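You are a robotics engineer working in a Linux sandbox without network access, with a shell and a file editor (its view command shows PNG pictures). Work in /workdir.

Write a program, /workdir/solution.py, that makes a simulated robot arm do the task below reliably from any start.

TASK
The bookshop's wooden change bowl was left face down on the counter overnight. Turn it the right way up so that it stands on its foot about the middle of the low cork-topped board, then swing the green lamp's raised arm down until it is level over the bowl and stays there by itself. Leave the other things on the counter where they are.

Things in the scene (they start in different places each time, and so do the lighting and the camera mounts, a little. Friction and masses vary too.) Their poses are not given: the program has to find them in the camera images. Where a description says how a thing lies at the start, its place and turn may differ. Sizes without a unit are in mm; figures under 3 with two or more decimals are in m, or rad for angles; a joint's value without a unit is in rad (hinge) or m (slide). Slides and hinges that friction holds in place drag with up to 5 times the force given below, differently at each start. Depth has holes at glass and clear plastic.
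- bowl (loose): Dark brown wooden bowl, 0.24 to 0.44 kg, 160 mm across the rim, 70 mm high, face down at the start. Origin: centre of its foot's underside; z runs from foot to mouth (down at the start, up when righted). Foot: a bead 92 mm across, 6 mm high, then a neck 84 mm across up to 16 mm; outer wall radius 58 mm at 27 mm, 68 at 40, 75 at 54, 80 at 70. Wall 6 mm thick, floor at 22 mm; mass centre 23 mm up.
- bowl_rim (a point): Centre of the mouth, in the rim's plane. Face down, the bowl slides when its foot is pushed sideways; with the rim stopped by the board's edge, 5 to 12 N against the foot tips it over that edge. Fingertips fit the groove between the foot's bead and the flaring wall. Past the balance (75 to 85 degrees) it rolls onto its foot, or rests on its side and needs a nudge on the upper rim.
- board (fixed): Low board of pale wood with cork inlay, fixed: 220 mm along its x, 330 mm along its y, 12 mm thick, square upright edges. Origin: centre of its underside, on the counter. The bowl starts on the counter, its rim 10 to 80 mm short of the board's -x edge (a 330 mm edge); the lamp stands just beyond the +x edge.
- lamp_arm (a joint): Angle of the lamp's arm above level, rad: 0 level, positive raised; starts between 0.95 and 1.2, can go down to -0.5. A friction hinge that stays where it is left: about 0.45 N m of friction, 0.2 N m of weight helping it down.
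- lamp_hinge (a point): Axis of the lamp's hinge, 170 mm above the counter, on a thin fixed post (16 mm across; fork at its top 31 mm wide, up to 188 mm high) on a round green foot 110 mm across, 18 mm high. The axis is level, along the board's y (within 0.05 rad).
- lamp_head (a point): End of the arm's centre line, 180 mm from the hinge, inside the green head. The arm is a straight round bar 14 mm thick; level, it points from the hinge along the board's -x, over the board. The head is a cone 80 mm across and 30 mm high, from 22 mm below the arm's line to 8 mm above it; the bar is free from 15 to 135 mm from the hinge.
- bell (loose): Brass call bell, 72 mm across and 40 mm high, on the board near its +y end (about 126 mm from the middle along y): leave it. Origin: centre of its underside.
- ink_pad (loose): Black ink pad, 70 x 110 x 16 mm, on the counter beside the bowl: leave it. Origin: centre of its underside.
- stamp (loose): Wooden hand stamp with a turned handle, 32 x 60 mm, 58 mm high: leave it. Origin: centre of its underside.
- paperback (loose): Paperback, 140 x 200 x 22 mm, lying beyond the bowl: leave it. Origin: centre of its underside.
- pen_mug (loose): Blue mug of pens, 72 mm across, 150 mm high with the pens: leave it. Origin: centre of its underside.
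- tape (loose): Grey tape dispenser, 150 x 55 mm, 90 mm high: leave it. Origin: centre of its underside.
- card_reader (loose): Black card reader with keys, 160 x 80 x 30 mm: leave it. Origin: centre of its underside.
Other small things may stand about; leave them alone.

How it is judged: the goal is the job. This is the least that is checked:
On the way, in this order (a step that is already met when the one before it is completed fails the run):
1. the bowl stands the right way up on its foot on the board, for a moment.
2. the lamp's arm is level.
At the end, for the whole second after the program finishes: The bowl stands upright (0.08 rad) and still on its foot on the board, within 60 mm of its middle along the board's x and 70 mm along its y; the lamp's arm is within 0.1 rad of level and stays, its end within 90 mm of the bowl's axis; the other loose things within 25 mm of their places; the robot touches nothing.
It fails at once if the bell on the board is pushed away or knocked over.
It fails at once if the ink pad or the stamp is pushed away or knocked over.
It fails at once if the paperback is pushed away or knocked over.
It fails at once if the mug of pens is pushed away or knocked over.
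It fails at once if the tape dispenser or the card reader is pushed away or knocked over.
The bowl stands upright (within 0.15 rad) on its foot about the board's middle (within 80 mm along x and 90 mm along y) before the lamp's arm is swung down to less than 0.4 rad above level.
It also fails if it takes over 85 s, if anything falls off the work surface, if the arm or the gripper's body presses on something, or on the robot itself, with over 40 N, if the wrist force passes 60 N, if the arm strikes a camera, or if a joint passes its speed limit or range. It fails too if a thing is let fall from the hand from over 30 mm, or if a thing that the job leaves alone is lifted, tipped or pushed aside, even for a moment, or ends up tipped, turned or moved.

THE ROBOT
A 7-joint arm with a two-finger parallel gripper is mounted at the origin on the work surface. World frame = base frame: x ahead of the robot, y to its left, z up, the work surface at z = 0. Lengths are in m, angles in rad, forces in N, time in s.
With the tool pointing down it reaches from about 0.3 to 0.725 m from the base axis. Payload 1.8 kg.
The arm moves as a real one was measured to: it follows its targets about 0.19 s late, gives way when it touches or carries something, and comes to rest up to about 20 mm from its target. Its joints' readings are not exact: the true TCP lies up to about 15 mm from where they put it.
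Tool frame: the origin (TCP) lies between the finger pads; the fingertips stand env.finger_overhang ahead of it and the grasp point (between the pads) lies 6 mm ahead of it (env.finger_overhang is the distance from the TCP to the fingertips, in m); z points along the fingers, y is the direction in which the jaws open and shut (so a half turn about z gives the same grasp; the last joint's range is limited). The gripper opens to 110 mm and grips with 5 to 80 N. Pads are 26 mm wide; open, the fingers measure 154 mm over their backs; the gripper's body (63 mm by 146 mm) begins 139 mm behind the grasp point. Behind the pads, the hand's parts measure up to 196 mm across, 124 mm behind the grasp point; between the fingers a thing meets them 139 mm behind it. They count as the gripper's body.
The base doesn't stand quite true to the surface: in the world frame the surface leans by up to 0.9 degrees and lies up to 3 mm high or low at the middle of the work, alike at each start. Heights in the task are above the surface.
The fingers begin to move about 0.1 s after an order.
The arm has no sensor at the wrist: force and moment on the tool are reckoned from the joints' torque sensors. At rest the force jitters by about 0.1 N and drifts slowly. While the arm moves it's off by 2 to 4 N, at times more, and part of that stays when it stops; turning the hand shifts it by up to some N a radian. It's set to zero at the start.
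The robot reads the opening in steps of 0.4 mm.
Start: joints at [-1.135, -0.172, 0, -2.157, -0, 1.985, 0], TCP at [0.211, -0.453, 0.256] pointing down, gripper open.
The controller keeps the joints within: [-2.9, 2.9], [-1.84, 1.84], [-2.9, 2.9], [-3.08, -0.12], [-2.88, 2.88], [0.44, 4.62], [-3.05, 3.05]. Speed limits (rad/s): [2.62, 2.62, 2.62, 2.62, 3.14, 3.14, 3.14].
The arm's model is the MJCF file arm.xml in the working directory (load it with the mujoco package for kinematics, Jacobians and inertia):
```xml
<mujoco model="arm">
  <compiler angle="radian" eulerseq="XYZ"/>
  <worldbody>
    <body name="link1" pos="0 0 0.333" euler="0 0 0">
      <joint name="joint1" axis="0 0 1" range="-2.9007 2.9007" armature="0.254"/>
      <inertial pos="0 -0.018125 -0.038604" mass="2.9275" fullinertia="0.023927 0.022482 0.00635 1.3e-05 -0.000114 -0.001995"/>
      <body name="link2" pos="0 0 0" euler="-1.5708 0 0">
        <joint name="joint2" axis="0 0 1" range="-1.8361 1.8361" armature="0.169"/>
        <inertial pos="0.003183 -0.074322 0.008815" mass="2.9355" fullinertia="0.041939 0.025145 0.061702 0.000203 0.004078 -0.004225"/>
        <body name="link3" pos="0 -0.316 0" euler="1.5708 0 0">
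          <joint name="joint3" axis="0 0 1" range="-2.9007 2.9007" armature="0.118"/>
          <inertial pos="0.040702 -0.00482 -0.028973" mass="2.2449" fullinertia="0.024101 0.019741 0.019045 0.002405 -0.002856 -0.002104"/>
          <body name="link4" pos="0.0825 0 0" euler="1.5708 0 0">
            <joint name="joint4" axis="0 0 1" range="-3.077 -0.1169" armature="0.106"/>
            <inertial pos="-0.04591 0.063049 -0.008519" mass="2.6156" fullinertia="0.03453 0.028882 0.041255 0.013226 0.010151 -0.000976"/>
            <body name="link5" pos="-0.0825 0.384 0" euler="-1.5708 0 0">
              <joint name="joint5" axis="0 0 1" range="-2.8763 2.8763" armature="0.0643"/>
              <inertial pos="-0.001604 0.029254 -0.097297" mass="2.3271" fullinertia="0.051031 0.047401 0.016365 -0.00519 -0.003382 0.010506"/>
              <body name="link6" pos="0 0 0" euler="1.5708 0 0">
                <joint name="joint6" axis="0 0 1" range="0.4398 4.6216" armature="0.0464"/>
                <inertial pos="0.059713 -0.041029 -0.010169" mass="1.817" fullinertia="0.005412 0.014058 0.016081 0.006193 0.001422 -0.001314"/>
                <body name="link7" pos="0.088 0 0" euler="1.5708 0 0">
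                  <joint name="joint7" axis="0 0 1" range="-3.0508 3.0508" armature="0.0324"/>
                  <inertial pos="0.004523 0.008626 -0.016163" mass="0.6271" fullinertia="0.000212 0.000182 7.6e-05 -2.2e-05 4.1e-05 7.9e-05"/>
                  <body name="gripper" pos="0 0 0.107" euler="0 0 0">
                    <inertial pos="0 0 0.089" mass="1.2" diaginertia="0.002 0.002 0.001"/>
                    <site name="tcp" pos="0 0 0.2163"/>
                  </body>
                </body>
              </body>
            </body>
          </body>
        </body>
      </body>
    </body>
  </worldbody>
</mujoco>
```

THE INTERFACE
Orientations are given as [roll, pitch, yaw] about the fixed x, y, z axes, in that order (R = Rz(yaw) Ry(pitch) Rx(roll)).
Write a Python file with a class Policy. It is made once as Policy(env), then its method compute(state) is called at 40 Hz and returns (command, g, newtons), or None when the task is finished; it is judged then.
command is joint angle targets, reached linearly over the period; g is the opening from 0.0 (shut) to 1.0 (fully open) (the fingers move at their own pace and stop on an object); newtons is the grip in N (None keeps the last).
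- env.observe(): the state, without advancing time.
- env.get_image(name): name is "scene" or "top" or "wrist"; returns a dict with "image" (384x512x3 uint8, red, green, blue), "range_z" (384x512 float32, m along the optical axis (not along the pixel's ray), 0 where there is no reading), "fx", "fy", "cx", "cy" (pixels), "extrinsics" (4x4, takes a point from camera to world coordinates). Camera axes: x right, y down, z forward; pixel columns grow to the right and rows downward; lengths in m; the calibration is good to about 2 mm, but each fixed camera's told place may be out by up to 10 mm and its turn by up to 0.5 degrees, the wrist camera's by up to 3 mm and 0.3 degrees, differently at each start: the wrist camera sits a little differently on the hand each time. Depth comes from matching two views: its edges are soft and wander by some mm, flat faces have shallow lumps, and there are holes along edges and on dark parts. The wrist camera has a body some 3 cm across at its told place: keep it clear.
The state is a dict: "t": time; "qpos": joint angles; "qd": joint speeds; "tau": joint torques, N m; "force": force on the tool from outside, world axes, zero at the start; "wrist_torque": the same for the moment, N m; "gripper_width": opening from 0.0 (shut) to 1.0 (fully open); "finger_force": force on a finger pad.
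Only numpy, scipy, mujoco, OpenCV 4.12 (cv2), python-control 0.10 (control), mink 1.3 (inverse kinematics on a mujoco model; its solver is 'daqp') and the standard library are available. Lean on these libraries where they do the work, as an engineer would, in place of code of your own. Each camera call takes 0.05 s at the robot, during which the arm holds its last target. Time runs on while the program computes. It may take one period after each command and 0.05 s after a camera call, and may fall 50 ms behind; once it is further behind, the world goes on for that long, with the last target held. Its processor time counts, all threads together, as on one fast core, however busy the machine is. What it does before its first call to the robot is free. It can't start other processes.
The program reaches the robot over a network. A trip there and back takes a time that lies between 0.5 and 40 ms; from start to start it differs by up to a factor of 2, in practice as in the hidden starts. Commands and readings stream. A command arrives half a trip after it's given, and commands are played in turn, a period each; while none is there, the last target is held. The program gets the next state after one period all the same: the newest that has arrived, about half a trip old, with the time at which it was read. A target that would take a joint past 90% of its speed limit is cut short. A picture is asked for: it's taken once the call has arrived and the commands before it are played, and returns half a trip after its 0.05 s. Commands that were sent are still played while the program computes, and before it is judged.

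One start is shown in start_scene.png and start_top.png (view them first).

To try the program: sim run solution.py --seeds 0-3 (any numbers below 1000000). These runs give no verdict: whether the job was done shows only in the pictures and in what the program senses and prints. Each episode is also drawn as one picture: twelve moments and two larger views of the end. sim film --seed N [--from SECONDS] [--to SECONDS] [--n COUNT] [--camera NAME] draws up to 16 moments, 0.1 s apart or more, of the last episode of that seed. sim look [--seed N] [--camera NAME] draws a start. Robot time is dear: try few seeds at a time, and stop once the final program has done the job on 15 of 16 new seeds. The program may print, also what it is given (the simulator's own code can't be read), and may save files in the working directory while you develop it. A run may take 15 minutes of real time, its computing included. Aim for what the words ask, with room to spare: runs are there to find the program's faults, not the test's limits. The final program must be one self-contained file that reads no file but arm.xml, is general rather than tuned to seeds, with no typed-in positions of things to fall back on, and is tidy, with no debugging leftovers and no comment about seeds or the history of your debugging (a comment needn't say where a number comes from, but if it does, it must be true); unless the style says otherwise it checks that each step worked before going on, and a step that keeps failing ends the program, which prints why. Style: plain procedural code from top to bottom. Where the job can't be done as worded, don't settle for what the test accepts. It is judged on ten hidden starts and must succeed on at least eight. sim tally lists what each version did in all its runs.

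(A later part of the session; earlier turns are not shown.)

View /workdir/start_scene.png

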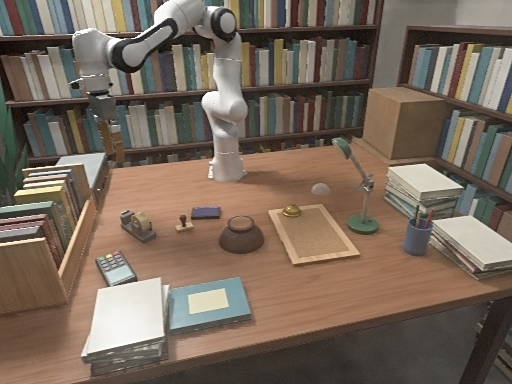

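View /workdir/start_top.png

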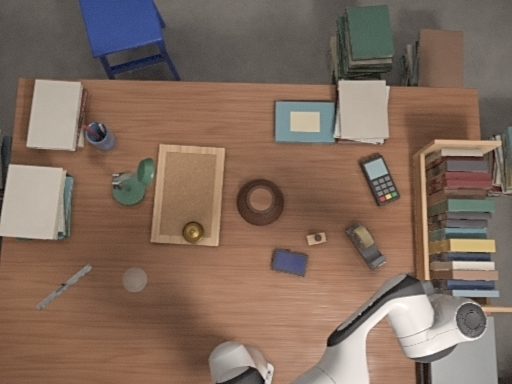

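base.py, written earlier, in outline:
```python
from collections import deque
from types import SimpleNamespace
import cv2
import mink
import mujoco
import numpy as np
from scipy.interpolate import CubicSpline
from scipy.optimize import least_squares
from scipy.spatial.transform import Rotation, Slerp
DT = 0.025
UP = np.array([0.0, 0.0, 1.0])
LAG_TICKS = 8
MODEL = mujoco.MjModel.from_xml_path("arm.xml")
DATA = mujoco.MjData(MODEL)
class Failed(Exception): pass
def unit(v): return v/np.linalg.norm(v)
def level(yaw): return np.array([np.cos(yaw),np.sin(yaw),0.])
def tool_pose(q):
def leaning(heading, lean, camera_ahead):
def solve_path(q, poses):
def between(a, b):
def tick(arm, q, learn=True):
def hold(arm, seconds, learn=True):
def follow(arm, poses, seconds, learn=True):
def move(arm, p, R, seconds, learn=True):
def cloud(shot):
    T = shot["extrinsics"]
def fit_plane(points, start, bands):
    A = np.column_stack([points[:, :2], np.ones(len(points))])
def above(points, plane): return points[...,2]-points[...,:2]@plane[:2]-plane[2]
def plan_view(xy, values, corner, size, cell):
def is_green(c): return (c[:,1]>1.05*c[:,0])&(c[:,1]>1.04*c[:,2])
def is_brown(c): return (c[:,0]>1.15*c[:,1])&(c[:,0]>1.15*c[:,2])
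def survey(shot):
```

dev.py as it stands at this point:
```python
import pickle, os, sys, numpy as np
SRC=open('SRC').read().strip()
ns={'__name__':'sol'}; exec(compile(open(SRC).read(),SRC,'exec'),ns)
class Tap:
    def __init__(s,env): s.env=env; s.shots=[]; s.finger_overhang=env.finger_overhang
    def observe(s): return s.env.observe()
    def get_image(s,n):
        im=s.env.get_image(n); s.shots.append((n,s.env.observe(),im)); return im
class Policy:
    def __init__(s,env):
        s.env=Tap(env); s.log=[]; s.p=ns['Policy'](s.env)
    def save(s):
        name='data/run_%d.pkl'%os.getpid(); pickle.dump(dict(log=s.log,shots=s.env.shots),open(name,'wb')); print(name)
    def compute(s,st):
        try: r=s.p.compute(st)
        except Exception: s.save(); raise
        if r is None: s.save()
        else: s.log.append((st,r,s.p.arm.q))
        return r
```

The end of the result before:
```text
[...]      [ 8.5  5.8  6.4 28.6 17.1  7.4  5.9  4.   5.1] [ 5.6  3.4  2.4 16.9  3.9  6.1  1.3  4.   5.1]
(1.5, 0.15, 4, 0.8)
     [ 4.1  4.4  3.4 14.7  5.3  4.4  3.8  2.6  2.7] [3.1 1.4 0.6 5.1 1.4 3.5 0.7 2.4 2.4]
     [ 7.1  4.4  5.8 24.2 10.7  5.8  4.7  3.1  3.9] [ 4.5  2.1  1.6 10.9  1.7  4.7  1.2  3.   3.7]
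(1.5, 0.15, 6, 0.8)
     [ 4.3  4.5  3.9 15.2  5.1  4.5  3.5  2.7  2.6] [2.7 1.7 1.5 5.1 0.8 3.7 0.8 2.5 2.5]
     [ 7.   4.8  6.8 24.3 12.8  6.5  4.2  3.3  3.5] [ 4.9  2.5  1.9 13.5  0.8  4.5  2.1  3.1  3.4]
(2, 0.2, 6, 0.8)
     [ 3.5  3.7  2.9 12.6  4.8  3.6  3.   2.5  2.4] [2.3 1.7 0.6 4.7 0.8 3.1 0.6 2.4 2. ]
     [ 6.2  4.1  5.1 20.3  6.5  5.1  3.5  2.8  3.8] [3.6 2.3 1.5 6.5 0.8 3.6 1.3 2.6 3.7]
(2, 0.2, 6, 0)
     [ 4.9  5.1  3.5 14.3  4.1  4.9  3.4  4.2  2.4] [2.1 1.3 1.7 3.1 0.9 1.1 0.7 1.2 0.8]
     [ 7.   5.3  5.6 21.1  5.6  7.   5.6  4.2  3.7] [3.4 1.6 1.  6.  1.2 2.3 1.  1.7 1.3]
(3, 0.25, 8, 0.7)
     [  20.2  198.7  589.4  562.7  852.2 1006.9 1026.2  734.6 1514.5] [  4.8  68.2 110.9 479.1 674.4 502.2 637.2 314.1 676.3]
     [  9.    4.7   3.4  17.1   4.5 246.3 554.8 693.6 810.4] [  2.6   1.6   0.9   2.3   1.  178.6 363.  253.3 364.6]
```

```bash
cd /workdir; python - <<'E'
from base import *
import pickle,glob
np.set_printoptions(precision=1,suppress=True,linewidth=150)
S=[(pickle.load(open(f,'rb'))) for f in sorted(glob.glob('data/start*'))]; S=[(d['state'],d['wrist']) for d in S]+[s[1:] for s in pickle.load(open('data/look1.pkl','rb'))['shots'][1:]]
for st,im in S:
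    p,R=tool_pose(st['qpos']); P,C=cloud(im); Q=(P-p)@R*1e3; E=im['extrinsics']
    f=Q[(Q[:,2]>-70)&(Q[:,2]<-20)&(np.abs(Q[:,0])<25)&(np.abs(Q[:,1])<100)]
    inner=f[np.abs(f[:,0])<6]; inner=inner[np.abs(inner[:,1])<62]
    top=f[(np.abs(f[:,1])>61)&(np.abs(f[:,1])<70)]
    body=Q[Q[:,2]<-130]
    print((E[:3,3]-p)@R*1e3,np.array([np.median(inner[inner[:,1]<0,1]),np.median(inner[inner[:,1]>0,1]),np.median(top[top[:,1]<0,0]),np.median(top[top[:,1]>0,0]),np.percentile(top[:,0],80),np.median(body[:,2])]))
E
```

```text
[  66.7   19.8 -195.8] [ -54.7   55.3    9.9    9.5   10.1 -137.1]
[  66.7   19.8 -195.8] [ -55.8   54.6   11.5   12.    12.2 -139.3]
[  66.7   19.7 -195.8] [ -57.    52.6   10.9   11.    11.3 -138.5]
[  66.7   19.7 -195.8] [ -55.2   54.4   12.4   13.3   13.5 -138.7]
[  66.7   19.8 -195.8] [ -54.2   55.7   11.5   11.7   12.1 -139.8]
[  66.7   19.8 -195.8] [ -54.6   55.3   14.1   14.5   14.7 -140. ]
[  66.7   19.8 -195.8] [ -56.9   52.5   10.6   10.9   11.1 -138.5]
[  66.3   19.7 -195.8] [ -56.8   52.7   10.6   10.7   11.  -138.5]
[  66.6   19.6 -195.7] [ -57.1   52.2   10.8   10.7   11.1 -138.4]
[  66.7   19.8 -195.8] [ -56.8   52.3   10.8   11.    11.3 -138.5]
[  66.3   19.8 -195.5] [ -56.8   52.9   10.4   10.6   10.9 -138.2]
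```

```bash
cd /workdir; cat > solution.py <<'E'
"""Right the change bowl on the cork board, then swing the lamp's arm level over it.

The bowl is gripped across its foot by a hand that leans far over. A half turn of the hand
about its fingers brings the bowl onto its side, and so it is set on the board. The hand then
stands up round the lightly held foot, slides its fingertips up the wall and lets the bowl
down onto its foot. The lamp's bar is gripped and carried round its hinge.

The joints' readings misplace the hand differently in each posture, so every thing is measured
with the wrist camera from close to the posture in which it is handled.
"""
from collections import deque
from types import SimpleNamespace

import cv2
import mink
import mujoco
import numpy as np
from scipy.interpolate import CubicSpline
from scipy.optimize import least_squares
from scipy.spatial.transform import Rotation

# The robot (m, rad, s, N).
DT = 0.025
MODEL = mujoco.MjModel.from_xml_path("arm.xml")
DATA = mujoco.MjData(MODEL)
FULL_GAP = 0.110
PAD_HALF_WIDTH = 0.013
JOINT_SPEED = 1.5
ARM_LAG = 0.19
DEAD_BAND = np.array([0.006, 0.008, 0.005, 0.008, 0.006, 0.010, 0.006])
KP, KD, KI = 1.6, 0.12, 5.0
FORCE_LIMIT = 45.0

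# The things. The bowl's outline is (radius, height above the foot's underside).
BOWL_OUTSIDE = np.array([[0, 0], [46, 0], [46, 6], [42, 6], [42, 16], [58, 27], [68, 40],
                         [75, 54], [80, 70]]) / 1000
BOWL_INSIDE = np.array([[74, 70], [69, 54], [62, 41], [52, 29], [38, 22], [0, 22]]) / 1000
FOOT_RADIUS, BEAD_MIDDLE = 0.046, 0.003
RIM_RADIUS, BOWL_HEIGHT = 0.080, 0.070
BOARD_SIZE, BOARD_HEIGHT = np.array([0.220, 0.330]), 0.012
LAMP_FOOT_RADIUS, POST_RADIUS, BAR_RADIUS = 0.055, 0.008, 0.007
HINGE_HEIGHT, LAMP_LENGTH = 0.170, 0.180

# The plan. Leans are from the vertical; the bowl's tilt is from upright.
PICK_LEAN, STEEP_LEAN = np.radians([62, 18])
SET_TILT, LEANING_TILT = np.radians([59, 53])
BEAD_IN_HAND = np.array([-0.005, 0.0, 0.011])
BOWL_GOAL = np.array([-0.008, -0.010])      # on the board, a little away from lamp and bell
BAR_GRIP_RADIUS, BAR_TO_FINGERS = 0.095, np.radians(60)
BAR_IN_HAND = np.array([0.0, 0.0, 0.003])
TRAVEL_HEIGHT = 0.44                        # keeps the fingertips above the raised lamp
TRIES = 3

UP = np.array([0.0, 0.0, 1.0])


class Failed(Exception):
    """A step did not work; the message says why."""


# ---------------------------------------------------------------- geometry

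def unit(v):
    return v / np.linalg.norm(v)


def bearing(yaw):
    return np.array([np.cos(yaw), np.sin(yaw), 0.0])


def turn(axis, angle):
    return Rotation.from_rotvec(angle * axis).as_matrix()


def angle_between(a, b):
    return np.arccos(np.clip(a @ b, -1, 1))


def axes(forward, up):
    """Columns x, y, z with z along `up` and x as near to `forward` as can be."""
    y = unit(np.cross(up, forward))
    return np.column_stack([np.cross(y, up), y, up])


def leaning(frame, lean, camera_ahead):
    """Hand with its jaws along the frame's y, pointing down and by `lean` towards its x."""
    side = 1 if camera_ahead else -1
    return frame @ turn(np.array([0.0, 1.0, 0.0]), -lean) @ np.diag([side, -side, -1])


def tool_pose(q):
    DATA.qpos[:] = q
    mujoco.mj_kinematics(MODEL, DATA)
    return DATA.site_xpos[0].copy(), DATA.site_xmat[0].reshape(3, 3).copy()


def pose_with(point_in_hand, place, R):
    """The pose with orientation R that puts a point of the hand at `place`."""
    return place - R @ point_in_hand, R


def shifted(pose, offset):
    return pose[0] + offset, pose[1]


def backed_off(pose, distance):
    return shifted(pose, -distance * pose[1][:, 2])


# ---------------------------------------------------------------- motion

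def plan(q, waypoints):
    """Joint path from q along straight lines through the tool poses."""
    config = mink.Configuration(MODEL, q)
    reach = mink.FrameTask("tcp", "site", position_cost=1.0, orientation_cost=0.3)
    elbow = mink.PostureTask(MODEL, cost=[0, 0, 0.02, 0, 0, 0, 0])
    elbow.set_target(np.zeros(7))
    limits = [mink.ConfigurationLimit(MODEL, min_distance_from_limits=0.08)]
    path = [q]
    for (p0, R0), (p1, R1) in zip([tool_pose(q)] + waypoints, waypoints):
        spin = Rotation.from_matrix(R1 @ R0.T).as_rotvec()
        steps = int(max(np.linalg.norm(p1 - p0) / 0.02, np.linalg.norm(spin) / 0.1)) + 1
        for s in np.linspace(0, 1, steps + 1)[1:]:
            reach.set_target(mink.SE3.from_rotation_and_translation(
                mink.SO3.from_matrix(turn(spin, s) @ R0), p0 + s * (p1 - p0)))
            for _ in range(12):
                step = mink.solve_ik(config, [reach, elbow], 1.0, "daqp", 1e-4, limits=limits)
                config.integrate_inplace(step, 1.0)
                if np.abs(step).max() < 2e-3:
                    break
            error = reach.compute_error(config)
            if np.linalg.norm(error[:3]) > 0.003 or np.linalg.norm(error[3:]) > 0.03:
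                raise Failed(f"the hand cannot reach {p1.round(3)}")
            path.append(config.q.copy())
    return np.array(path)


def tick(arm, q, integrate=True):
    """One period: servo the joints to q, making up for the arm's lag, friction and sag."""
    if np.linalg.norm(arm.state["force"]) > FORCE_LIMIT:
        raise Failed("the hand met too much resistance")
    speed = (q - arm.q) / DT
    arm.q = q
    arm.recent.append((q, speed))
    due_q, due_speed = arm.recent[0]
    error = due_q - arm.state["qpos"]
    if integrate:
        arm.bias = np.clip(arm.bias + KI * DT * error, -0.12, 0.12)
    command = (q + ARM_LAG * speed + DEAD_BAND * np.tanh(speed / 0.02)
               + KP * error + KD * (due_speed - arm.state["qd"]) + arm.bias)
    command = np.clip(command, MODEL.jnt_range[:, 0] + 0.03, MODEL.jnt_range[:, 1] - 0.03)
    yield command, arm.gap / FULL_GAP, arm.grip


def hold(arm, seconds, integrate=True):
    for _ in range(round(seconds / DT)):
        yield from tick(arm, arm.q, integrate)


def move(arm, waypoints, seconds, integrate=True):
    """Pass smoothly through the poses, in `seconds` or as fast as the joints allow."""
    path = plan(arm.q, waypoints)
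    length = np.r_[0, np.cumsum(np.linalg.norm(np.diff(path, axis=0), axis=1) + 1e-4)]
    spline = CubicSpline(length / length[-1], path)
    steepest = np.abs(spline(np.linspace(0, 1, 50), 1)).max()
    ticks = round(max(seconds, np.pi / 2 * steepest / JOINT_SPEED) / DT)
    for s in np.linspace(0, 1, ticks + 1)[1:]:
        yield from tick(arm, spline(0.5 - 0.5 * np.cos(np.pi * s)), integrate)


def settle(arm, tolerance):
    """Wait, at most a second and a half, for the hand to come to rest on its target."""
    for _ in range(15):
        yield from hold(arm, 0.1)
        miss = np.linalg.norm(tool_pose(arm.state["qpos"])[0] - tool_pose(arm.q)[0])
        if miss < tolerance and np.abs(arm.state["qd"]).max() < 0.02:
            return


def set_fingers(arm, gap, grip, seconds):
    arm.gap, arm.grip = gap, grip
    yield from hold(arm, seconds, integrate=False)


def holding(arm, width):
    return abs(arm.state["gripper_width"] * FULL_GAP - width) < 0.005


# ---------------------------------------------------------------- seeing

def cloud(shot):
    """World points and their colours."""
    v, u = np.nonzero(shot["range_z"] > 0)
    depth = shot["range_z"][v, u]
    local = np.column_stack([(u - shot["cx"]) / shot["fx"] * depth,
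                             (v - shot["cy"]) / shot["fy"] * depth, depth])
    T = shot["extrinsics"]
    return local @ T[:3, :3].T + T[:3, 3], shot["image"][v, u].astype(np.float32)


def is_green(colours):
    return (colours[:, 1] > 1.08 * colours[:, 0]) & (colours[:, 1] > 1.08 * colours[:, 2])


def is_brown(colours):
    return colours[:, 0] > 1.15 * colours[:, 1:].max(axis=1)


def thinned(points, count):
    return points[::len(points) // count + 1]


def wrist_camera_error(env):
    """How far off the wrist camera sees the open fingers, in the tool frame."""
    p, R = tool_pose(env.observe()["qpos"])
    x, y, z = ((cloud(env.get_image("wrist"))[0] - p) @ R).T
    fingers = (z > -0.07) & (z < -0.02) & (np.abs(x) < 0.025)
    faces = fingers & (np.abs(x) < 0.006) & (np.abs(y) < 0.062)
    flanks = fingers & (np.abs(y) > 0.061) & (np.abs(y) < 0.070)
    left, right = y[faces & (y < 0)], y[faces & (y > 0)]
    if min(len(left), len(right), flanks.sum()) < 50:
        raise Failed("the wrist camera does not see the fingers")
    return np.array([np.percentile(x[flanks], 80) - PAD_HALF_WIDTH,
                     (np.median(left) + np.median(right)) / 2, 0.0])


def look(arm):
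    """Come to rest and return what the wrist camera sees, without the hand itself."""
    yield from settle(arm, 0.005)
    points, _ = cloud(arm.env.get_image("wrist"))
    state = arm.env.observe()
    p, R = tool_pose(state["qpos"])
    points -= R @ arm.camera_error
    x, y, z = ((points - p) @ R).T
    half_gap = state["gripper_width"] * FULL_GAP / 2
    hand = (z < -0.085) | ((z < 0.045) & (np.abs(x) < 0.022) & (np.abs(y) > half_gap - 0.005))
    return points[~hand]


def fit_surface(points, band=0.002):
    """The nearly level plane that most points lie on, as (point, upward normal)."""
    points = thinned(points, 1500)
    if len(points) < 100:
        raise Failed("too little of the surface is in view")
    trios = points[np.random.default_rng(0).integers(len(points), size=(200, 3))]
    normals = np.cross(trios[:, 1] - trios[:, 0], trios[:, 2] - trios[:, 0])
    normals /= np.linalg.norm(normals, axis=1, keepdims=True) + 1e-12
    on = np.abs(normals @ points.T - np.sum(normals * trios[:, 0], axis=1)[:, None]) < band
    near = on[np.argmax(on.sum(axis=1) * (np.abs(normals[:, 2]) > np.cos(0.09)))]
    for _ in range(3):
        middle = points[near].mean(axis=0)
        normal = np.linalg.svd(points[near] - middle, full_matrices=False)[2][2]
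        near = np.abs((points - middle) @ normal) < 1.5 * band
    return middle, normal * np.sign(normal[2])


def onto(surface, point):
    return point - ((point - surface[0]) @ surface[1]) * surface[1]


def fit_counter(points, board):
    """The counter's plane, from the points round the board."""
    local = np.abs((points - board.middle) @ board.frame)
    beside = (local[:, :2] > BOARD_SIZE / 2 + 0.025).any(axis=1)
    return fit_surface(points[beside & (local[:, 2] < 0.06) & (local.max(axis=1) < 0.45)])


def plan_view(xy, values, half_size, cell):
    """Mean value per cell of a square grid about the origin; rows run along x."""
    size = round(2 * half_size / cell)
    ij = np.floor((xy + half_size) / cell).astype(int)
    inside = ((ij >= 0) & (ij < size)).all(axis=1)
    index = ij[inside] @ [size, 1]
    total, count = [np.bincount(index, w, size * size).reshape(size, size).astype(np.float32)
                    for w in (values[inside].astype(float), None)]
    return cv2.GaussianBlur(total, (3, 3), 0) / (cv2.GaussianBlur(count, (3, 3), 0) + 1e-6)


def peak(score, half_size, cell):
    return (np.array(np.unravel_index(score.argmax(), score.shape)) + 0.5) * cell - half_size


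def survey(shot):
    """Rough places of the face-down bowl and of the lamp's foot, from the top camera."""
    points, colours = cloud(shot)
    near = (np.linalg.norm(points, axis=1) < 0.85) & (points[:, 0] > 0) & (abs(points[:, 2]) < 0.12)
    points, colours = points[near], colours[near]
    origin, normal = fit_surface(points, band=0.006)
    height = (points - origin) @ normal
    half_size, cell = 0.85, 0.005
    radius = np.hypot(*np.mgrid[-20:21, -20:21]) * cell

    dome = np.interp(radius, BOWL_OUTSIDE[4:, 0], BOWL_HEIGHT - BOWL_OUTSIDE[4:, 1])
    dome[radius < FOOT_RADIUS] = BOWL_HEIGHT
    relief = plan_view(points[:, :2], height * is_brown(colours), half_size, cell)
    misfit = cv2.matchTemplate(np.pad(relief, 20), dome.astype(np.float32), cv2.TM_SQDIFF)
    if misfit.min() > 0.4 * np.sum(dome ** 2):
        raise Failed("the top camera shows no face-down bowl")
    bowl = peak(-misfit, half_size, cell)

    distance = np.linalg.norm(points[:, :2] - bowl, axis=1)
    green = is_green(colours) & (height < 0.04) & (distance > 0.28) & (distance < 0.6)
    disc = (radius < LAMP_FOOT_RADIUS).astype(np.float32)
    share = cv2.filter2D(plan_view(points[:, :2], green, half_size, cell), -1, disc / disc.sum())
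    if share.max() < 0.1:
        raise Failed("the top camera shows no green lamp")
    return np.r_[bowl, 0.0], np.r_[peak(share, half_size, cell), 0.0]


def find_board(points, rough):
    """Middle of the board's top and its axes: the rectangle that best fits the raised area."""
    counter = fit_counter(points, rough)
    origin = onto(counter, rough.middle)
    frame = axes(rough.frame[:, 0], counter[1])
    local = (points - origin) @ frame
    local = local[local[:, 2] < 0.09]
    half_size, cell = 0.3, 0.003
    raised = plan_view(local[:, :2], np.where(local[:, 2] > BOARD_HEIGHT / 2, 1, -1), half_size, cell)
    box = tuple(round(side / cell) | 1 for side in BOARD_SIZE[::-1])
    centre = ((len(raised) - 1) / 2,) * 2
    fits = []
    for yaw in np.arange(-0.45, 0.46, 0.015):
        warp = cv2.getRotationMatrix2D(centre, -np.degrees(yaw), 1)
        score = cv2.blur(cv2.warpAffine(raised, warp, raised.shape), box, borderType=cv2.BORDER_CONSTANT)
        fits.append((score.max(), yaw, *peak(score, half_size, cell)))
    score, yaw, x, y = max(fits)
    if score < 0.5:
        raise Failed("the wrist camera shows no board")
    frame = frame @ turn(UP, yaw)
    return SimpleNamespace(middle=origin + frame @ [x, y, BOARD_HEIGHT], frame=frame)


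def distance_to_bowl(points, foot, axis):
    offset = points - foot
    along = offset @ axis
    section = np.column_stack([np.linalg.norm(offset - np.outer(along, axis), axis=1), along])
    outline = np.vstack([BOWL_OUTSIDE, BOWL_INSIDE])
    edges = np.diff(outline, axis=0)
    spokes = section[:, None] - outline[:-1]
    share = np.clip(np.sum(spokes * edges, axis=2) / np.sum(edges ** 2, axis=1), 0, 1)
    return np.linalg.norm(spokes - share[..., None] * edges, axis=2).min(axis=1)


def fit_bowl(points, foot, axis):
    """Refine the bowl's foot and axis; also return the share of nearby points that it explains."""
    near = np.linalg.norm(points - foot - 0.04 * axis, axis=1) < 0.105
    points = thinned(points[near], 400)
    if len(points) < 100:
        return foot, axis, 0.0
    sideways = np.linalg.svd(axis[None])[2][1:]

    def unpack(x):
        return foot + x[:3], unit(axis + x[3:] @ sideways)

    x = np.zeros(5)
    for scale in (0.008, 0.002):
        x = least_squares(lambda x: distance_to_bowl(points, *unpack(x)), x, loss="cauchy",
                          f_scale=scale, x_scale=[1, 1, 1, 15, 15], max_nfev=12, ftol=1e-3).x
    return *unpack(x), np.mean(distance_to_bowl(points, *unpack(x)) < 0.004)


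def find_bowl(points, surface, place, face_down):
    """Foot and axis of the bowl that lies face down, or stands, on the surface near `place`."""
    origin, up = onto(surface, place), surface[1]
    height = (points - origin) @ up
    points = points[(height > 0.02) & (height < 0.17)]
    top = points[np.abs((points - origin) @ up - BOWL_HEIGHT) < 0.008]
    top = top[np.linalg.norm(top - origin, axis=1) < 0.16]
    if len(top) > 30:
        origin = onto(surface, np.percentile(top, [3, 97], axis=0).mean(axis=0))
    expected = -up if face_down else up
    foot, axis, share = fit_bowl(points, origin + face_down * BOWL_HEIGHT * up, expected)
    print("bowl", foot.round(4), "tilt %.3f share %.2f h %.4f" % (angle_between(axis, expected), share, (foot - origin) @ up))
    if share < 0.7 or angle_between(axis, expected) > 0.08:
        raise Failed("the bowl is not " + ("face down on the counter" if face_down else "upright"))
    return foot


def bar_direction(frame, angle):
    return frame @ [-np.cos(angle), 0.0, np.sin(angle)]


def find_lamp(points, board, rough):
    """The lamp's hinge, its axes and the arm's angle, from the points on its post and bar."""
    counter = fit_counter(points, board)
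    origin = onto(counter, rough.hinge) + HINGE_HEIGHT * counter[1]
    frame = axes(board.frame[:, 0], counter[1])
    local = (points - origin) @ frame
    reach = np.linalg.norm(local, axis=1)
    local = local[(reach > 0.03) & (reach < 0.13) & (np.abs(local[:, 1]) < 0.045) & (local[:, 2] > -0.075)]
    local = thinned(local, 500)
    if len(local) < 50:
        raise Failed("the wrist camera shows no lamp")

    def misfits(x):
        offset = local - [x[0], x[1], 0.0]
        bar = bar_direction(turn(UP, x[2]), x[3])
        to_bar = np.linalg.norm(offset - np.outer(np.maximum(offset @ bar, 0), bar), axis=1)
        to_post = np.linalg.norm(offset + np.outer(np.maximum(-offset[:, 2], 0), UP), axis=1)
        return np.minimum(to_bar - BAR_RADIUS, to_post - POST_RADIUS)

    # Starting behind the points keeps the fitted axes on the side that the camera cannot see.
    side = np.median(local[:, 1])
    x = min(([0.0, side, 0.0, angle] for angle in np.arange(-0.5, 1.4, 0.05)),
            key=lambda x: np.minimum(np.abs(misfits(x)), 0.02).sum())
    for scale in (0.006, 0.002):
        x = least_squares(lambda x: np.r_[misfits(x), 0.1 * x[0], 0.1 * x[2]], x, loss="cauchy",
                          f_scale=scale, x_scale=[1, 1, 10, 10], max_nfev=20).x
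    share = np.mean(np.abs(misfits(x)) < 0.004)
    print("lamp", x.round(4), "share %.2f n %d" % (share, len(local)))
    if share < 0.5:
        raise Failed("the lamp's bar is not where it should be")
    return SimpleNamespace(hinge=origin + frame @ [x[0], x[1], 0.0],
                           frame=frame @ turn(UP, x[2]), angle=x[3])


# ---------------------------------------------------------------- the bowl

def pick_bowl(arm, place, board):
    """Grip the face-down bowl across its foot, the hand leaning far over, and lift it."""
    heading = bearing(np.arctan2(place[1], place[0]) + np.radians(60))
    R = leaning(axes(heading, UP), PICK_LEAN, camera_ahead=True)
    grasp = pose_with(BEAD_IN_HAND, place + BOWL_HEIGHT * UP, R)
    for _ in range(TRIES):
        yield from move(arm, [shifted(backed_off(grasp, 0.07), 0.025 * UP)], 1.0)
        points = yield from look(arm)
        counter = fit_counter(points, board)
        place = find_bowl(points, counter, place, face_down=True)
        R = leaning(axes(heading, counter[1]), PICK_LEAN, camera_ahead=True)
        grasp = pose_with(BEAD_IN_HAND, place - BEAD_MIDDLE * counter[1], R)
        yield from move(arm, [shifted(grasp, 0.02 * UP - 0.02 * heading), grasp], 1.8)
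        yield from settle(arm, 0.0015)
        yield from set_fingers(arm, 0.0, 60.0, 0.7)
        if holding(arm, 2 * FOOT_RADIUS):
            yield from move(arm, [shifted(grasp, 0.1 * UP)], 1.3)
            if not holding(arm, 2 * FOOT_RADIUS):
                raise Failed("the bowl slipped out as it was lifted")
            return
        yield from set_fingers(arm, FULL_GAP, 20.0, 0.6)
    raise Failed("the fingers do not get hold of the bowl's foot")


def lay_on_side(arm, board):
    """Turn the held bowl onto its side and set it on the board, just past its balance.

    Returns the point of the foot's edge that it rests on, and the board's axes."""
    frame = board.frame
    pivot = board.middle + frame @ [BOWL_GOAL[0] + FOOT_RADIUS, BOWL_GOAL[1], 0.0]

    def bead_at(tilt):
        return pivot + frame @ turn(np.array([0.0, 1.0, 0.0]), tilt) @ [-FOOT_RADIUS, 0.0, BEAD_MIDDLE]

    p, R = tool_pose(arm.q)
    lean = np.pi - PICK_LEAN - SET_TILT
    quarter = leaning(frame, lean, camera_ahead=True) @ turn(UP, np.pi / 2)
    hover = pose_with(BEAD_IN_HAND, bead_at(SET_TILT) + 0.05 * UP, leaning(frame, lean, camera_ahead=False))
    over = np.r_[(p[:2] + hover[0][:2]) / 2 - 0.04 * frame[:2, 0], p[2]]
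    yield from move(arm, [(p, quarter), (over, hover[1]), hover], 4.0)

    points = yield from look(arm)
    if not holding(arm, 2 * FOOT_RADIUS):
        raise Failed("the bowl slipped out as it was turned")
    local = np.abs((points - board.middle) @ frame)
    top = fit_surface(points[(local[:, :2] < BOARD_SIZE / 2 - 0.025).all(axis=1) & (local[:, 2] < 0.03)])
    print("board top moved", ((onto(top, pivot) - pivot) @ top[1]).round(4), top[1].round(3))
    pivot, frame = onto(top, pivot), axes(frame[:, 0], top[1])
    p, R = tool_pose(arm.state["qpos"])
    axis = R @ [-np.sin(PICK_LEAN), 0.0, np.cos(PICK_LEAN)]
    foot, axis, share = fit_bowl(points[(points - pivot) @ top[1] > 0.02],
                                 p + R @ BEAD_IN_HAND - BEAD_MIDDLE * axis, axis)
    bead = (foot + BEAD_MIDDLE * axis - p) @ R
    held_at = angle_between(axis, R[:, 2])
    print("in hand", bead.round(4), "angle %.1f share %.2f" % (np.degrees(held_at), share), (axis @ R).round(3))
    if share < 0.6 or abs(held_at - PICK_LEAN) > 0.3:
        raise Failed("the bowl has shifted in the fingers")

    lean = min(np.pi - held_at - SET_TILT, np.radians(64))
    yield from move(arm, [pose_with(bead, bead_at(SET_TILT), leaning(frame, lean, False))], 1.6)
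    yield from set_fingers(arm, 0.0, 6.0, 0.3)
    yield from move(arm, [pose_with(bead, bead_at(LEANING_TILT), leaning(frame, a, False))
                          for a in np.linspace(lean, STEEP_LEAN, 8)[1:]], 3.0)
    yield from hold(arm, 0.3)
    return pivot, frame


def let_down(arm, pivot, frame):
    """Loosen the fingers, slide their tips up the wall and lower the bowl onto its foot."""
    R = leaning(frame, STEEP_LEAN, camera_ahead=False)
    tip_corner = np.array([-PAD_HALF_WIDTH, 0.0, arm.env.finger_overhang])

    def tips_at(out, up, tilt):
        spot = turn(np.array([0.0, 1.0, 0.0]), tilt) @ [-FOOT_RADIUS - out, 0.0, up]
        return pose_with(tip_corner, pivot + frame @ spot, R)

    yield from set_fingers(arm, 2 * FOOT_RADIUS + 0.007, 40.0, 0.5)
    yield from move(arm, [tips_at(0.055, 0.048, SET_TILT)], 1.5)
    yield from move(arm, [tips_at(0.055, 0.048, tilt) for tilt in np.linspace(SET_TILT, 0.1, 7)[1:]]
                    + [tips_at(0.075, 0.046, 0.0), tips_at(0.115, 0.055, 0.0)], 3.2)


def inspect_bowl(arm, board):
    """Look down on the board; return it and the foot of the bowl that stands on it."""
    arm.gap = FULL_GAP
    p, R = tool_pose(arm.q)
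    view = board.middle + board.frame @ [-0.05, 0.0, 0.0] + 0.25 * UP
    yield from move(arm, [(p + 0.07 * UP, R), (view, leaning(board.frame, 0.15, camera_ahead=False))], 1.6)
    points = yield from look(arm)
    board = find_board(points, board)
    foot = find_bowl(points, (board.middle, board.frame[:, 2]), board.middle, face_down=False)
    print("on board", ((foot - board.middle) @ board.frame).round(4))
    return board, foot


# ---------------------------------------------------------------- the lamp

def bar_grasp(lamp, angle, roll):
    """The hand's pose on the bar at `angle`, rolled about the bar towards the board's y."""
    bar = bar_direction(lamp.frame, angle)
    R = turn(bar, roll) @ leaning(lamp.frame, np.pi / 2 - BAR_TO_FINGERS - angle, camera_ahead=False)
    return pose_with(BAR_IN_HAND, lamp.hinge + BAR_GRIP_RADIUS * bar, R)


def route_to_lamp(q, lamp):
    """Waypoints over the lamp's head to behind its bar, and a roll that keeps all within reach."""
    p, R = tool_pose(q)
    for roll in (0.45, 0.25, 0.65, 0.0, 0.85):
        ready = backed_off(bar_grasp(lamp, lamp.angle, roll), 0.08)
        route = [(np.r_[p[:2], TRAVEL_HEIGHT], R), (np.r_[ready[0][:2], TRAVEL_HEIGHT], ready[1]), ready]
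        swing = [bar_grasp(lamp, angle, roll) for angle in np.linspace(lamp.angle + 0.2, -0.45, 5)]
        try:
            plan(q, route + swing)
            return route, roll
        except Failed:
            continue
    raise Failed("the lamp is out of reach")


def swing_level(arm, lamp, roll):
    """Grip the bar, carry it round the hinge until the hand has come to level, and let go."""
    yield from move(arm, [bar_grasp(lamp, lamp.angle, roll)], 1.3)
    yield from settle(arm, 0.003)
    yield from set_fingers(arm, 0.0, 60.0, 0.7)
    if holding(arm, 2 * BAR_RADIUS):
        def hand_angle():
            p, R = tool_pose(arm.state["qpos"])
            x, _, z = (p + R @ BAR_IN_HAND - lamp.hinge) @ lamp.frame
            return np.arctan2(z, -x)

        # The arm gives way to the hinge's friction, so its target runs ahead along the arc.
        sense = -np.sign(lamp.angle)
        angles = np.linspace(lamp.angle, 0.45 * sense, 16)
        joints = [arm.q]
        for angle in angles[1:]:
            joints.append(plan(joints[-1], [bar_grasp(lamp, angle, roll)])[-1])
        arc = CubicSpline(sense * angles, joints)
        goal = hand_angle() - lamp.angle
        progress, rate = sense * lamp.angle, 0.0
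        while (left := sense * (goal - hand_angle())) > 0.005 and progress < sense * angles[-1]:
            rate = min(rate + 1.0 * DT, 0.45, 0.06 + 1.8 * left)
            progress += rate * DT
            yield from tick(arm, arc(progress), integrate=False)
        print("swing lead %.3f left %.3f" % (progress, left), arm.state["force"].round(1))
        yield from move(arm, [tool_pose(arm.state["qpos"])], 0.6, integrate=False)
    yield from set_fingers(arm, 0.06, 20.0, 0.6)
    yield from move(arm, [backed_off(tool_pose(arm.q), 0.08)], 1.1)


# ---------------------------------------------------------------- the job

def job(arm):
    arm.camera_error = wrist_camera_error(arm.env)
    bowl, lamp_foot = survey(arm.env.get_image("top"))

    # The board lies between the bowl and the lamp, up against the lamp's foot.
    frame = axes(lamp_foot - bowl, UP)
    board = SimpleNamespace(middle=lamp_foot - (BOARD_SIZE[0] / 2 + LAMP_FOOT_RADIUS) * frame[:, 0], frame=frame)
    overview = board.middle - 0.11 * frame[:, 0] + 0.38 * UP
    yield from move(arm, [(overview, leaning(frame, 0.2, camera_ahead=True))], 2.3)
    board = find_board((yield from look(arm)), board)
    print("board", board.middle.round(4), board.frame[:, 0].round(3), "lamp", lamp_foot, arm.camera_error.round(4))

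    yield from pick_bowl(arm, bowl, board)
    pivot, frame = yield from lay_on_side(arm, board)
    yield from let_down(arm, pivot, frame)
    board, foot = yield from inspect_bowl(arm, board)

    lamp = SimpleNamespace(hinge=lamp_foot + HINGE_HEIGHT * UP, frame=board.frame, angle=1.08)
    route, roll = route_to_lamp(arm.q, lamp)
    arm.gap = 0.07
    yield from move(arm, route, 3.0)
    lamp = find_lamp((yield from look(arm)), board, lamp)
    for _ in range(TRIES):
        yield from swing_level(arm, lamp, roll)
        lamp = find_lamp((yield from look(arm)), board, lamp)
        if abs(lamp.angle) < 0.04:
            break
    else:
        raise Failed(f"the lamp's arm stays {lamp.angle:.2f} rad off level")
    print("done")


class Policy:
    def __init__(self, env):
        state = env.observe()
        q = np.array(state["qpos"])
        self.arm = SimpleNamespace(env=env, state=state, q=q, bias=np.zeros(7), gap=FULL_GAP, grip=20.0,
                                   recent=deque([(q, np.zeros(7))] * 4, maxlen=4), camera_error=np.zeros(3))
        self.steps = job(self.arm)

    def compute(self, state):
        self.arm.state = state
        try:
            return next(self.steps, None)
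        except Failed as failure:
            print(f"Stopped at {state['t']:.1f} s: {failure}")
            return None
E
cat > t2.py <<'E'
from solution import *
import pickle,glob,time
np.set_printoptions(precision=4,suppress=True,linewidth=150)
for f in sorted(glob.glob('data/start*')): print(survey(pickle.load(open(f,'rb'))['top']))
S=pickle.load(open('data/look1.pkl','rb'))['shots']
def pts(i):
    env=SimpleNamespace(get_image=lambda n:S[i][2],observe=lambda:S[i][1]); q=S[i][1]['qpos']
    arm=SimpleNamespace(env=env,state=S[i][1],q=q,bias=np.zeros(7),gap=.11,grip=1,recent=deque([(q,0*q)],1),camera_error=wrist_camera_error(env))
    g=look(arm)
    try:
        while 1: next(g)
    except StopIteration as e: return e.value
bowl,lf=survey(S[0][2]); frame=axes(lf-bowl,UP); rough=SimpleNamespace(middle=lf-.165*frame[:,0],frame=frame)
for i in (1,5):
    t=time.time(); b=find_board(pts(i),rough); print(b,time.time()-t)
b=find_board(pts(1),rough)
for i in (1,2,3):
    P=pts(i); t=time.time(); c=fit_counter(P,b); print(c); find_bowl(P,c,bowl,True); print(time.time()-t)
for i in (4,5):
    t=time.time(); print(find_lamp(pts(i),b,SimpleNamespace(hinge=lf+.17*UP)),time.time()-t)
E
python t2.py
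```

```text
(array([ 0.4275, -0.1325,  0.    ]), array([0.4225, 0.2975, 0.    ]))
(array([ 0.5475, -0.0925,  0.    ]), array([0.4975, 0.3125, 0.    ]))
(array([0.5275, 0.0075, 0.    ]), array([0.3975, 0.4075, 0.    ]))
(array([0.4825, 0.0075, 0.    ]), array([0.5725, 0.4025, 0.    ]))
(array([ 0.4875, -0.0575,  0.    ]), array([0.4875, 0.3625, 0.    ]))
(array([ 0.5025, -0.1875,  0.    ]), array([0.5775, 0.2725, 0.    ]))
namespace(middle=array([0.4704, 0.199 , 0.0225]), frame=array([[-0.233 , -0.9719, -0.0329],
       [ 0.9724, -0.2333,  0.0056],
       [-0.0131, -0.0306,  0.9994]])) 0.06581830978393555
namespace(middle=array([0.4769, 0.2061, 0.0252]), frame=array([[-0.2188, -0.9751, -0.0373],
       [ 0.9758, -0.2186, -0.0091],
       [ 0.0007, -0.0384,  0.9993]])) 0.06807136535644531
(array([0.47  , 0.2445, 0.0102]), array([-0.0328,  0.0051,  0.9994]))
bowl [ 0.5457 -0.0182  0.0838] tilt 0.003 share 0.98 h 0.0697
0.04016256332397461
(array([0.6673, 0.1902, 0.0045]), array([-0.0212,  0.0133,  0.9997]))
bowl [ 0.5347 -0.0181  0.0742] tilt 0.011 share 0.98 h 0.0697
0.045246124267578125
(array([0.706 , 0.2185, 0.0072]), array([-0.0225,  0.0116,  0.9997]))
bowl [ 0.5371 -0.0161  0.0758] tilt 0.007 share 0.96 h 0.0697
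0.04554414749145508
lamp [-0.0242 -0.0208 -0.0064  1.1048] share 0.72 n 440
namespace(hinge=array([0.4232, 0.3888, 0.1762]), frame=array([[-0.2269, -0.9733, -0.0351],
       [ 0.9739, -0.2271,  0.0016],
       [-0.0095, -0.0338,  0.9994]]), angle=np.float64(1.1047831102845003)) 0.061084747314453125
lamp [-0.0241 -0.027   0.0261  1.1219] share 0.59 n 279
namespace(hinge=array([0.4289, 0.3903, 0.1832]), frame=array([[-0.2588, -0.9652, -0.0372],
       [ 0.9659, -0.2586, -0.0094],
       [-0.0006, -0.0383,  0.9993]]), angle=np.float64(1.1218560220634721)) 0.05625295639038086
```

```bash
cd /workdir; python - <<'E'
s=open('solution.py').read()
s=s.replace('''def distance_to_bowl(''','''def find_lamp_foot(points, board):
    """Middle of the lamp's foot in the board's frame: the raised disc beyond the +x edge."""
    local = (points - board.middle) @ board.frame
    local = local[(local[:, 0] > BOARD_SIZE[0] / 2) & (local[:, 2] < 0.02)]
    half_size, cell = 0.3, 0.003
    raised = plan_view(local[:, :2], np.where(local[:, 2] > -0.003, 1, -1), half_size, cell)
    disc = (np.hypot(*np.mgrid[-20:21, -20:21]) * cell < LAMP_FOOT_RADIUS).astype(np.float32)
    score = cv2.filter2D(raised, -1, disc / disc.sum())
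    if score.max() < 0.25:
        raise Failed("the wrist camera shows no lamp beside the board")
    return np.r_[peak(score, half_size, cell), -BOARD_HEIGHT]


def distance_to_bowl(''',1)
s=s.replace("axis=1) < 0.16]","axis=1) < 0.14]")
s=s.replace('''leaning(frame, 0.2, camera_ahead=True))], 2.3)
    board = find_board((yield from look(arm)), board)
''','''leaning(frame, 0.3, camera_ahead=True))], 2.3)
    points = yield from look(arm)
    board = find_board(points, board)
    lamp_foot = find_lamp_foot(points, board)
''')
s=s.replace('''    lamp = SimpleNamespace(hinge=lamp_foot + HINGE_HEIGHT * UP, frame=board.frame, angle=1.08)''','''    hinge = board.middle + board.frame @ (lamp_foot + HINGE_HEIGHT * UP)
    lamp = SimpleNamespace(hinge=hinge, frame=board.frame, angle=1.08)''')
open('solution.py','w').write(s)
E
echo "print(find_lamp_foot(pts(1),b), (np.array([.4232,.3888,.1762])-b.middle)@b.frame)" >> t2.py; python t2.py | tail -1; echo solution.py > SRC; sim run dev.py --seeds 1-1; python show.py
```

```text
[ 0.1905 -0.0045 -0.012 ] [ 0.1935 -0.0032  0.1562]
seed 1: ran (22.77 s, 0.29 s of it while the program computed)
  peaks (forces smoothed over 0.04 s; joint_speed as a share of its limit): {'wrist_N': 27.82, 'joint_speed': 0.9}
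  printed:
    board [0.4704 0.1989 0.0217] [-0.222  0.975 -0.014] lamp [ 0.1935 -0.0015 -0.012 ] [-0.0018 -0.0022  0.    ]
    bowl [ 0.5321 -0.0207  0.0743] tilt 0.019 share 0.94 h 0.0698
    bowl [ 0.43   -0.1307  0.0731] tilt 0.006 share 0.95 h 0.0699
    bowl [ 0.3709 -0.1496  0.064 ] tilt 1.204 share 0.35 h 0.0632
    Stopped at 21.3 s: the bowl is not face down on the counter
    data/run_5563.pkl
seed 1 drawn, picture: /workdir/pics/film_9_1.png
1 run
```

View /workdir/pics/film_9_1.png

View /workdir/pics/m2.png

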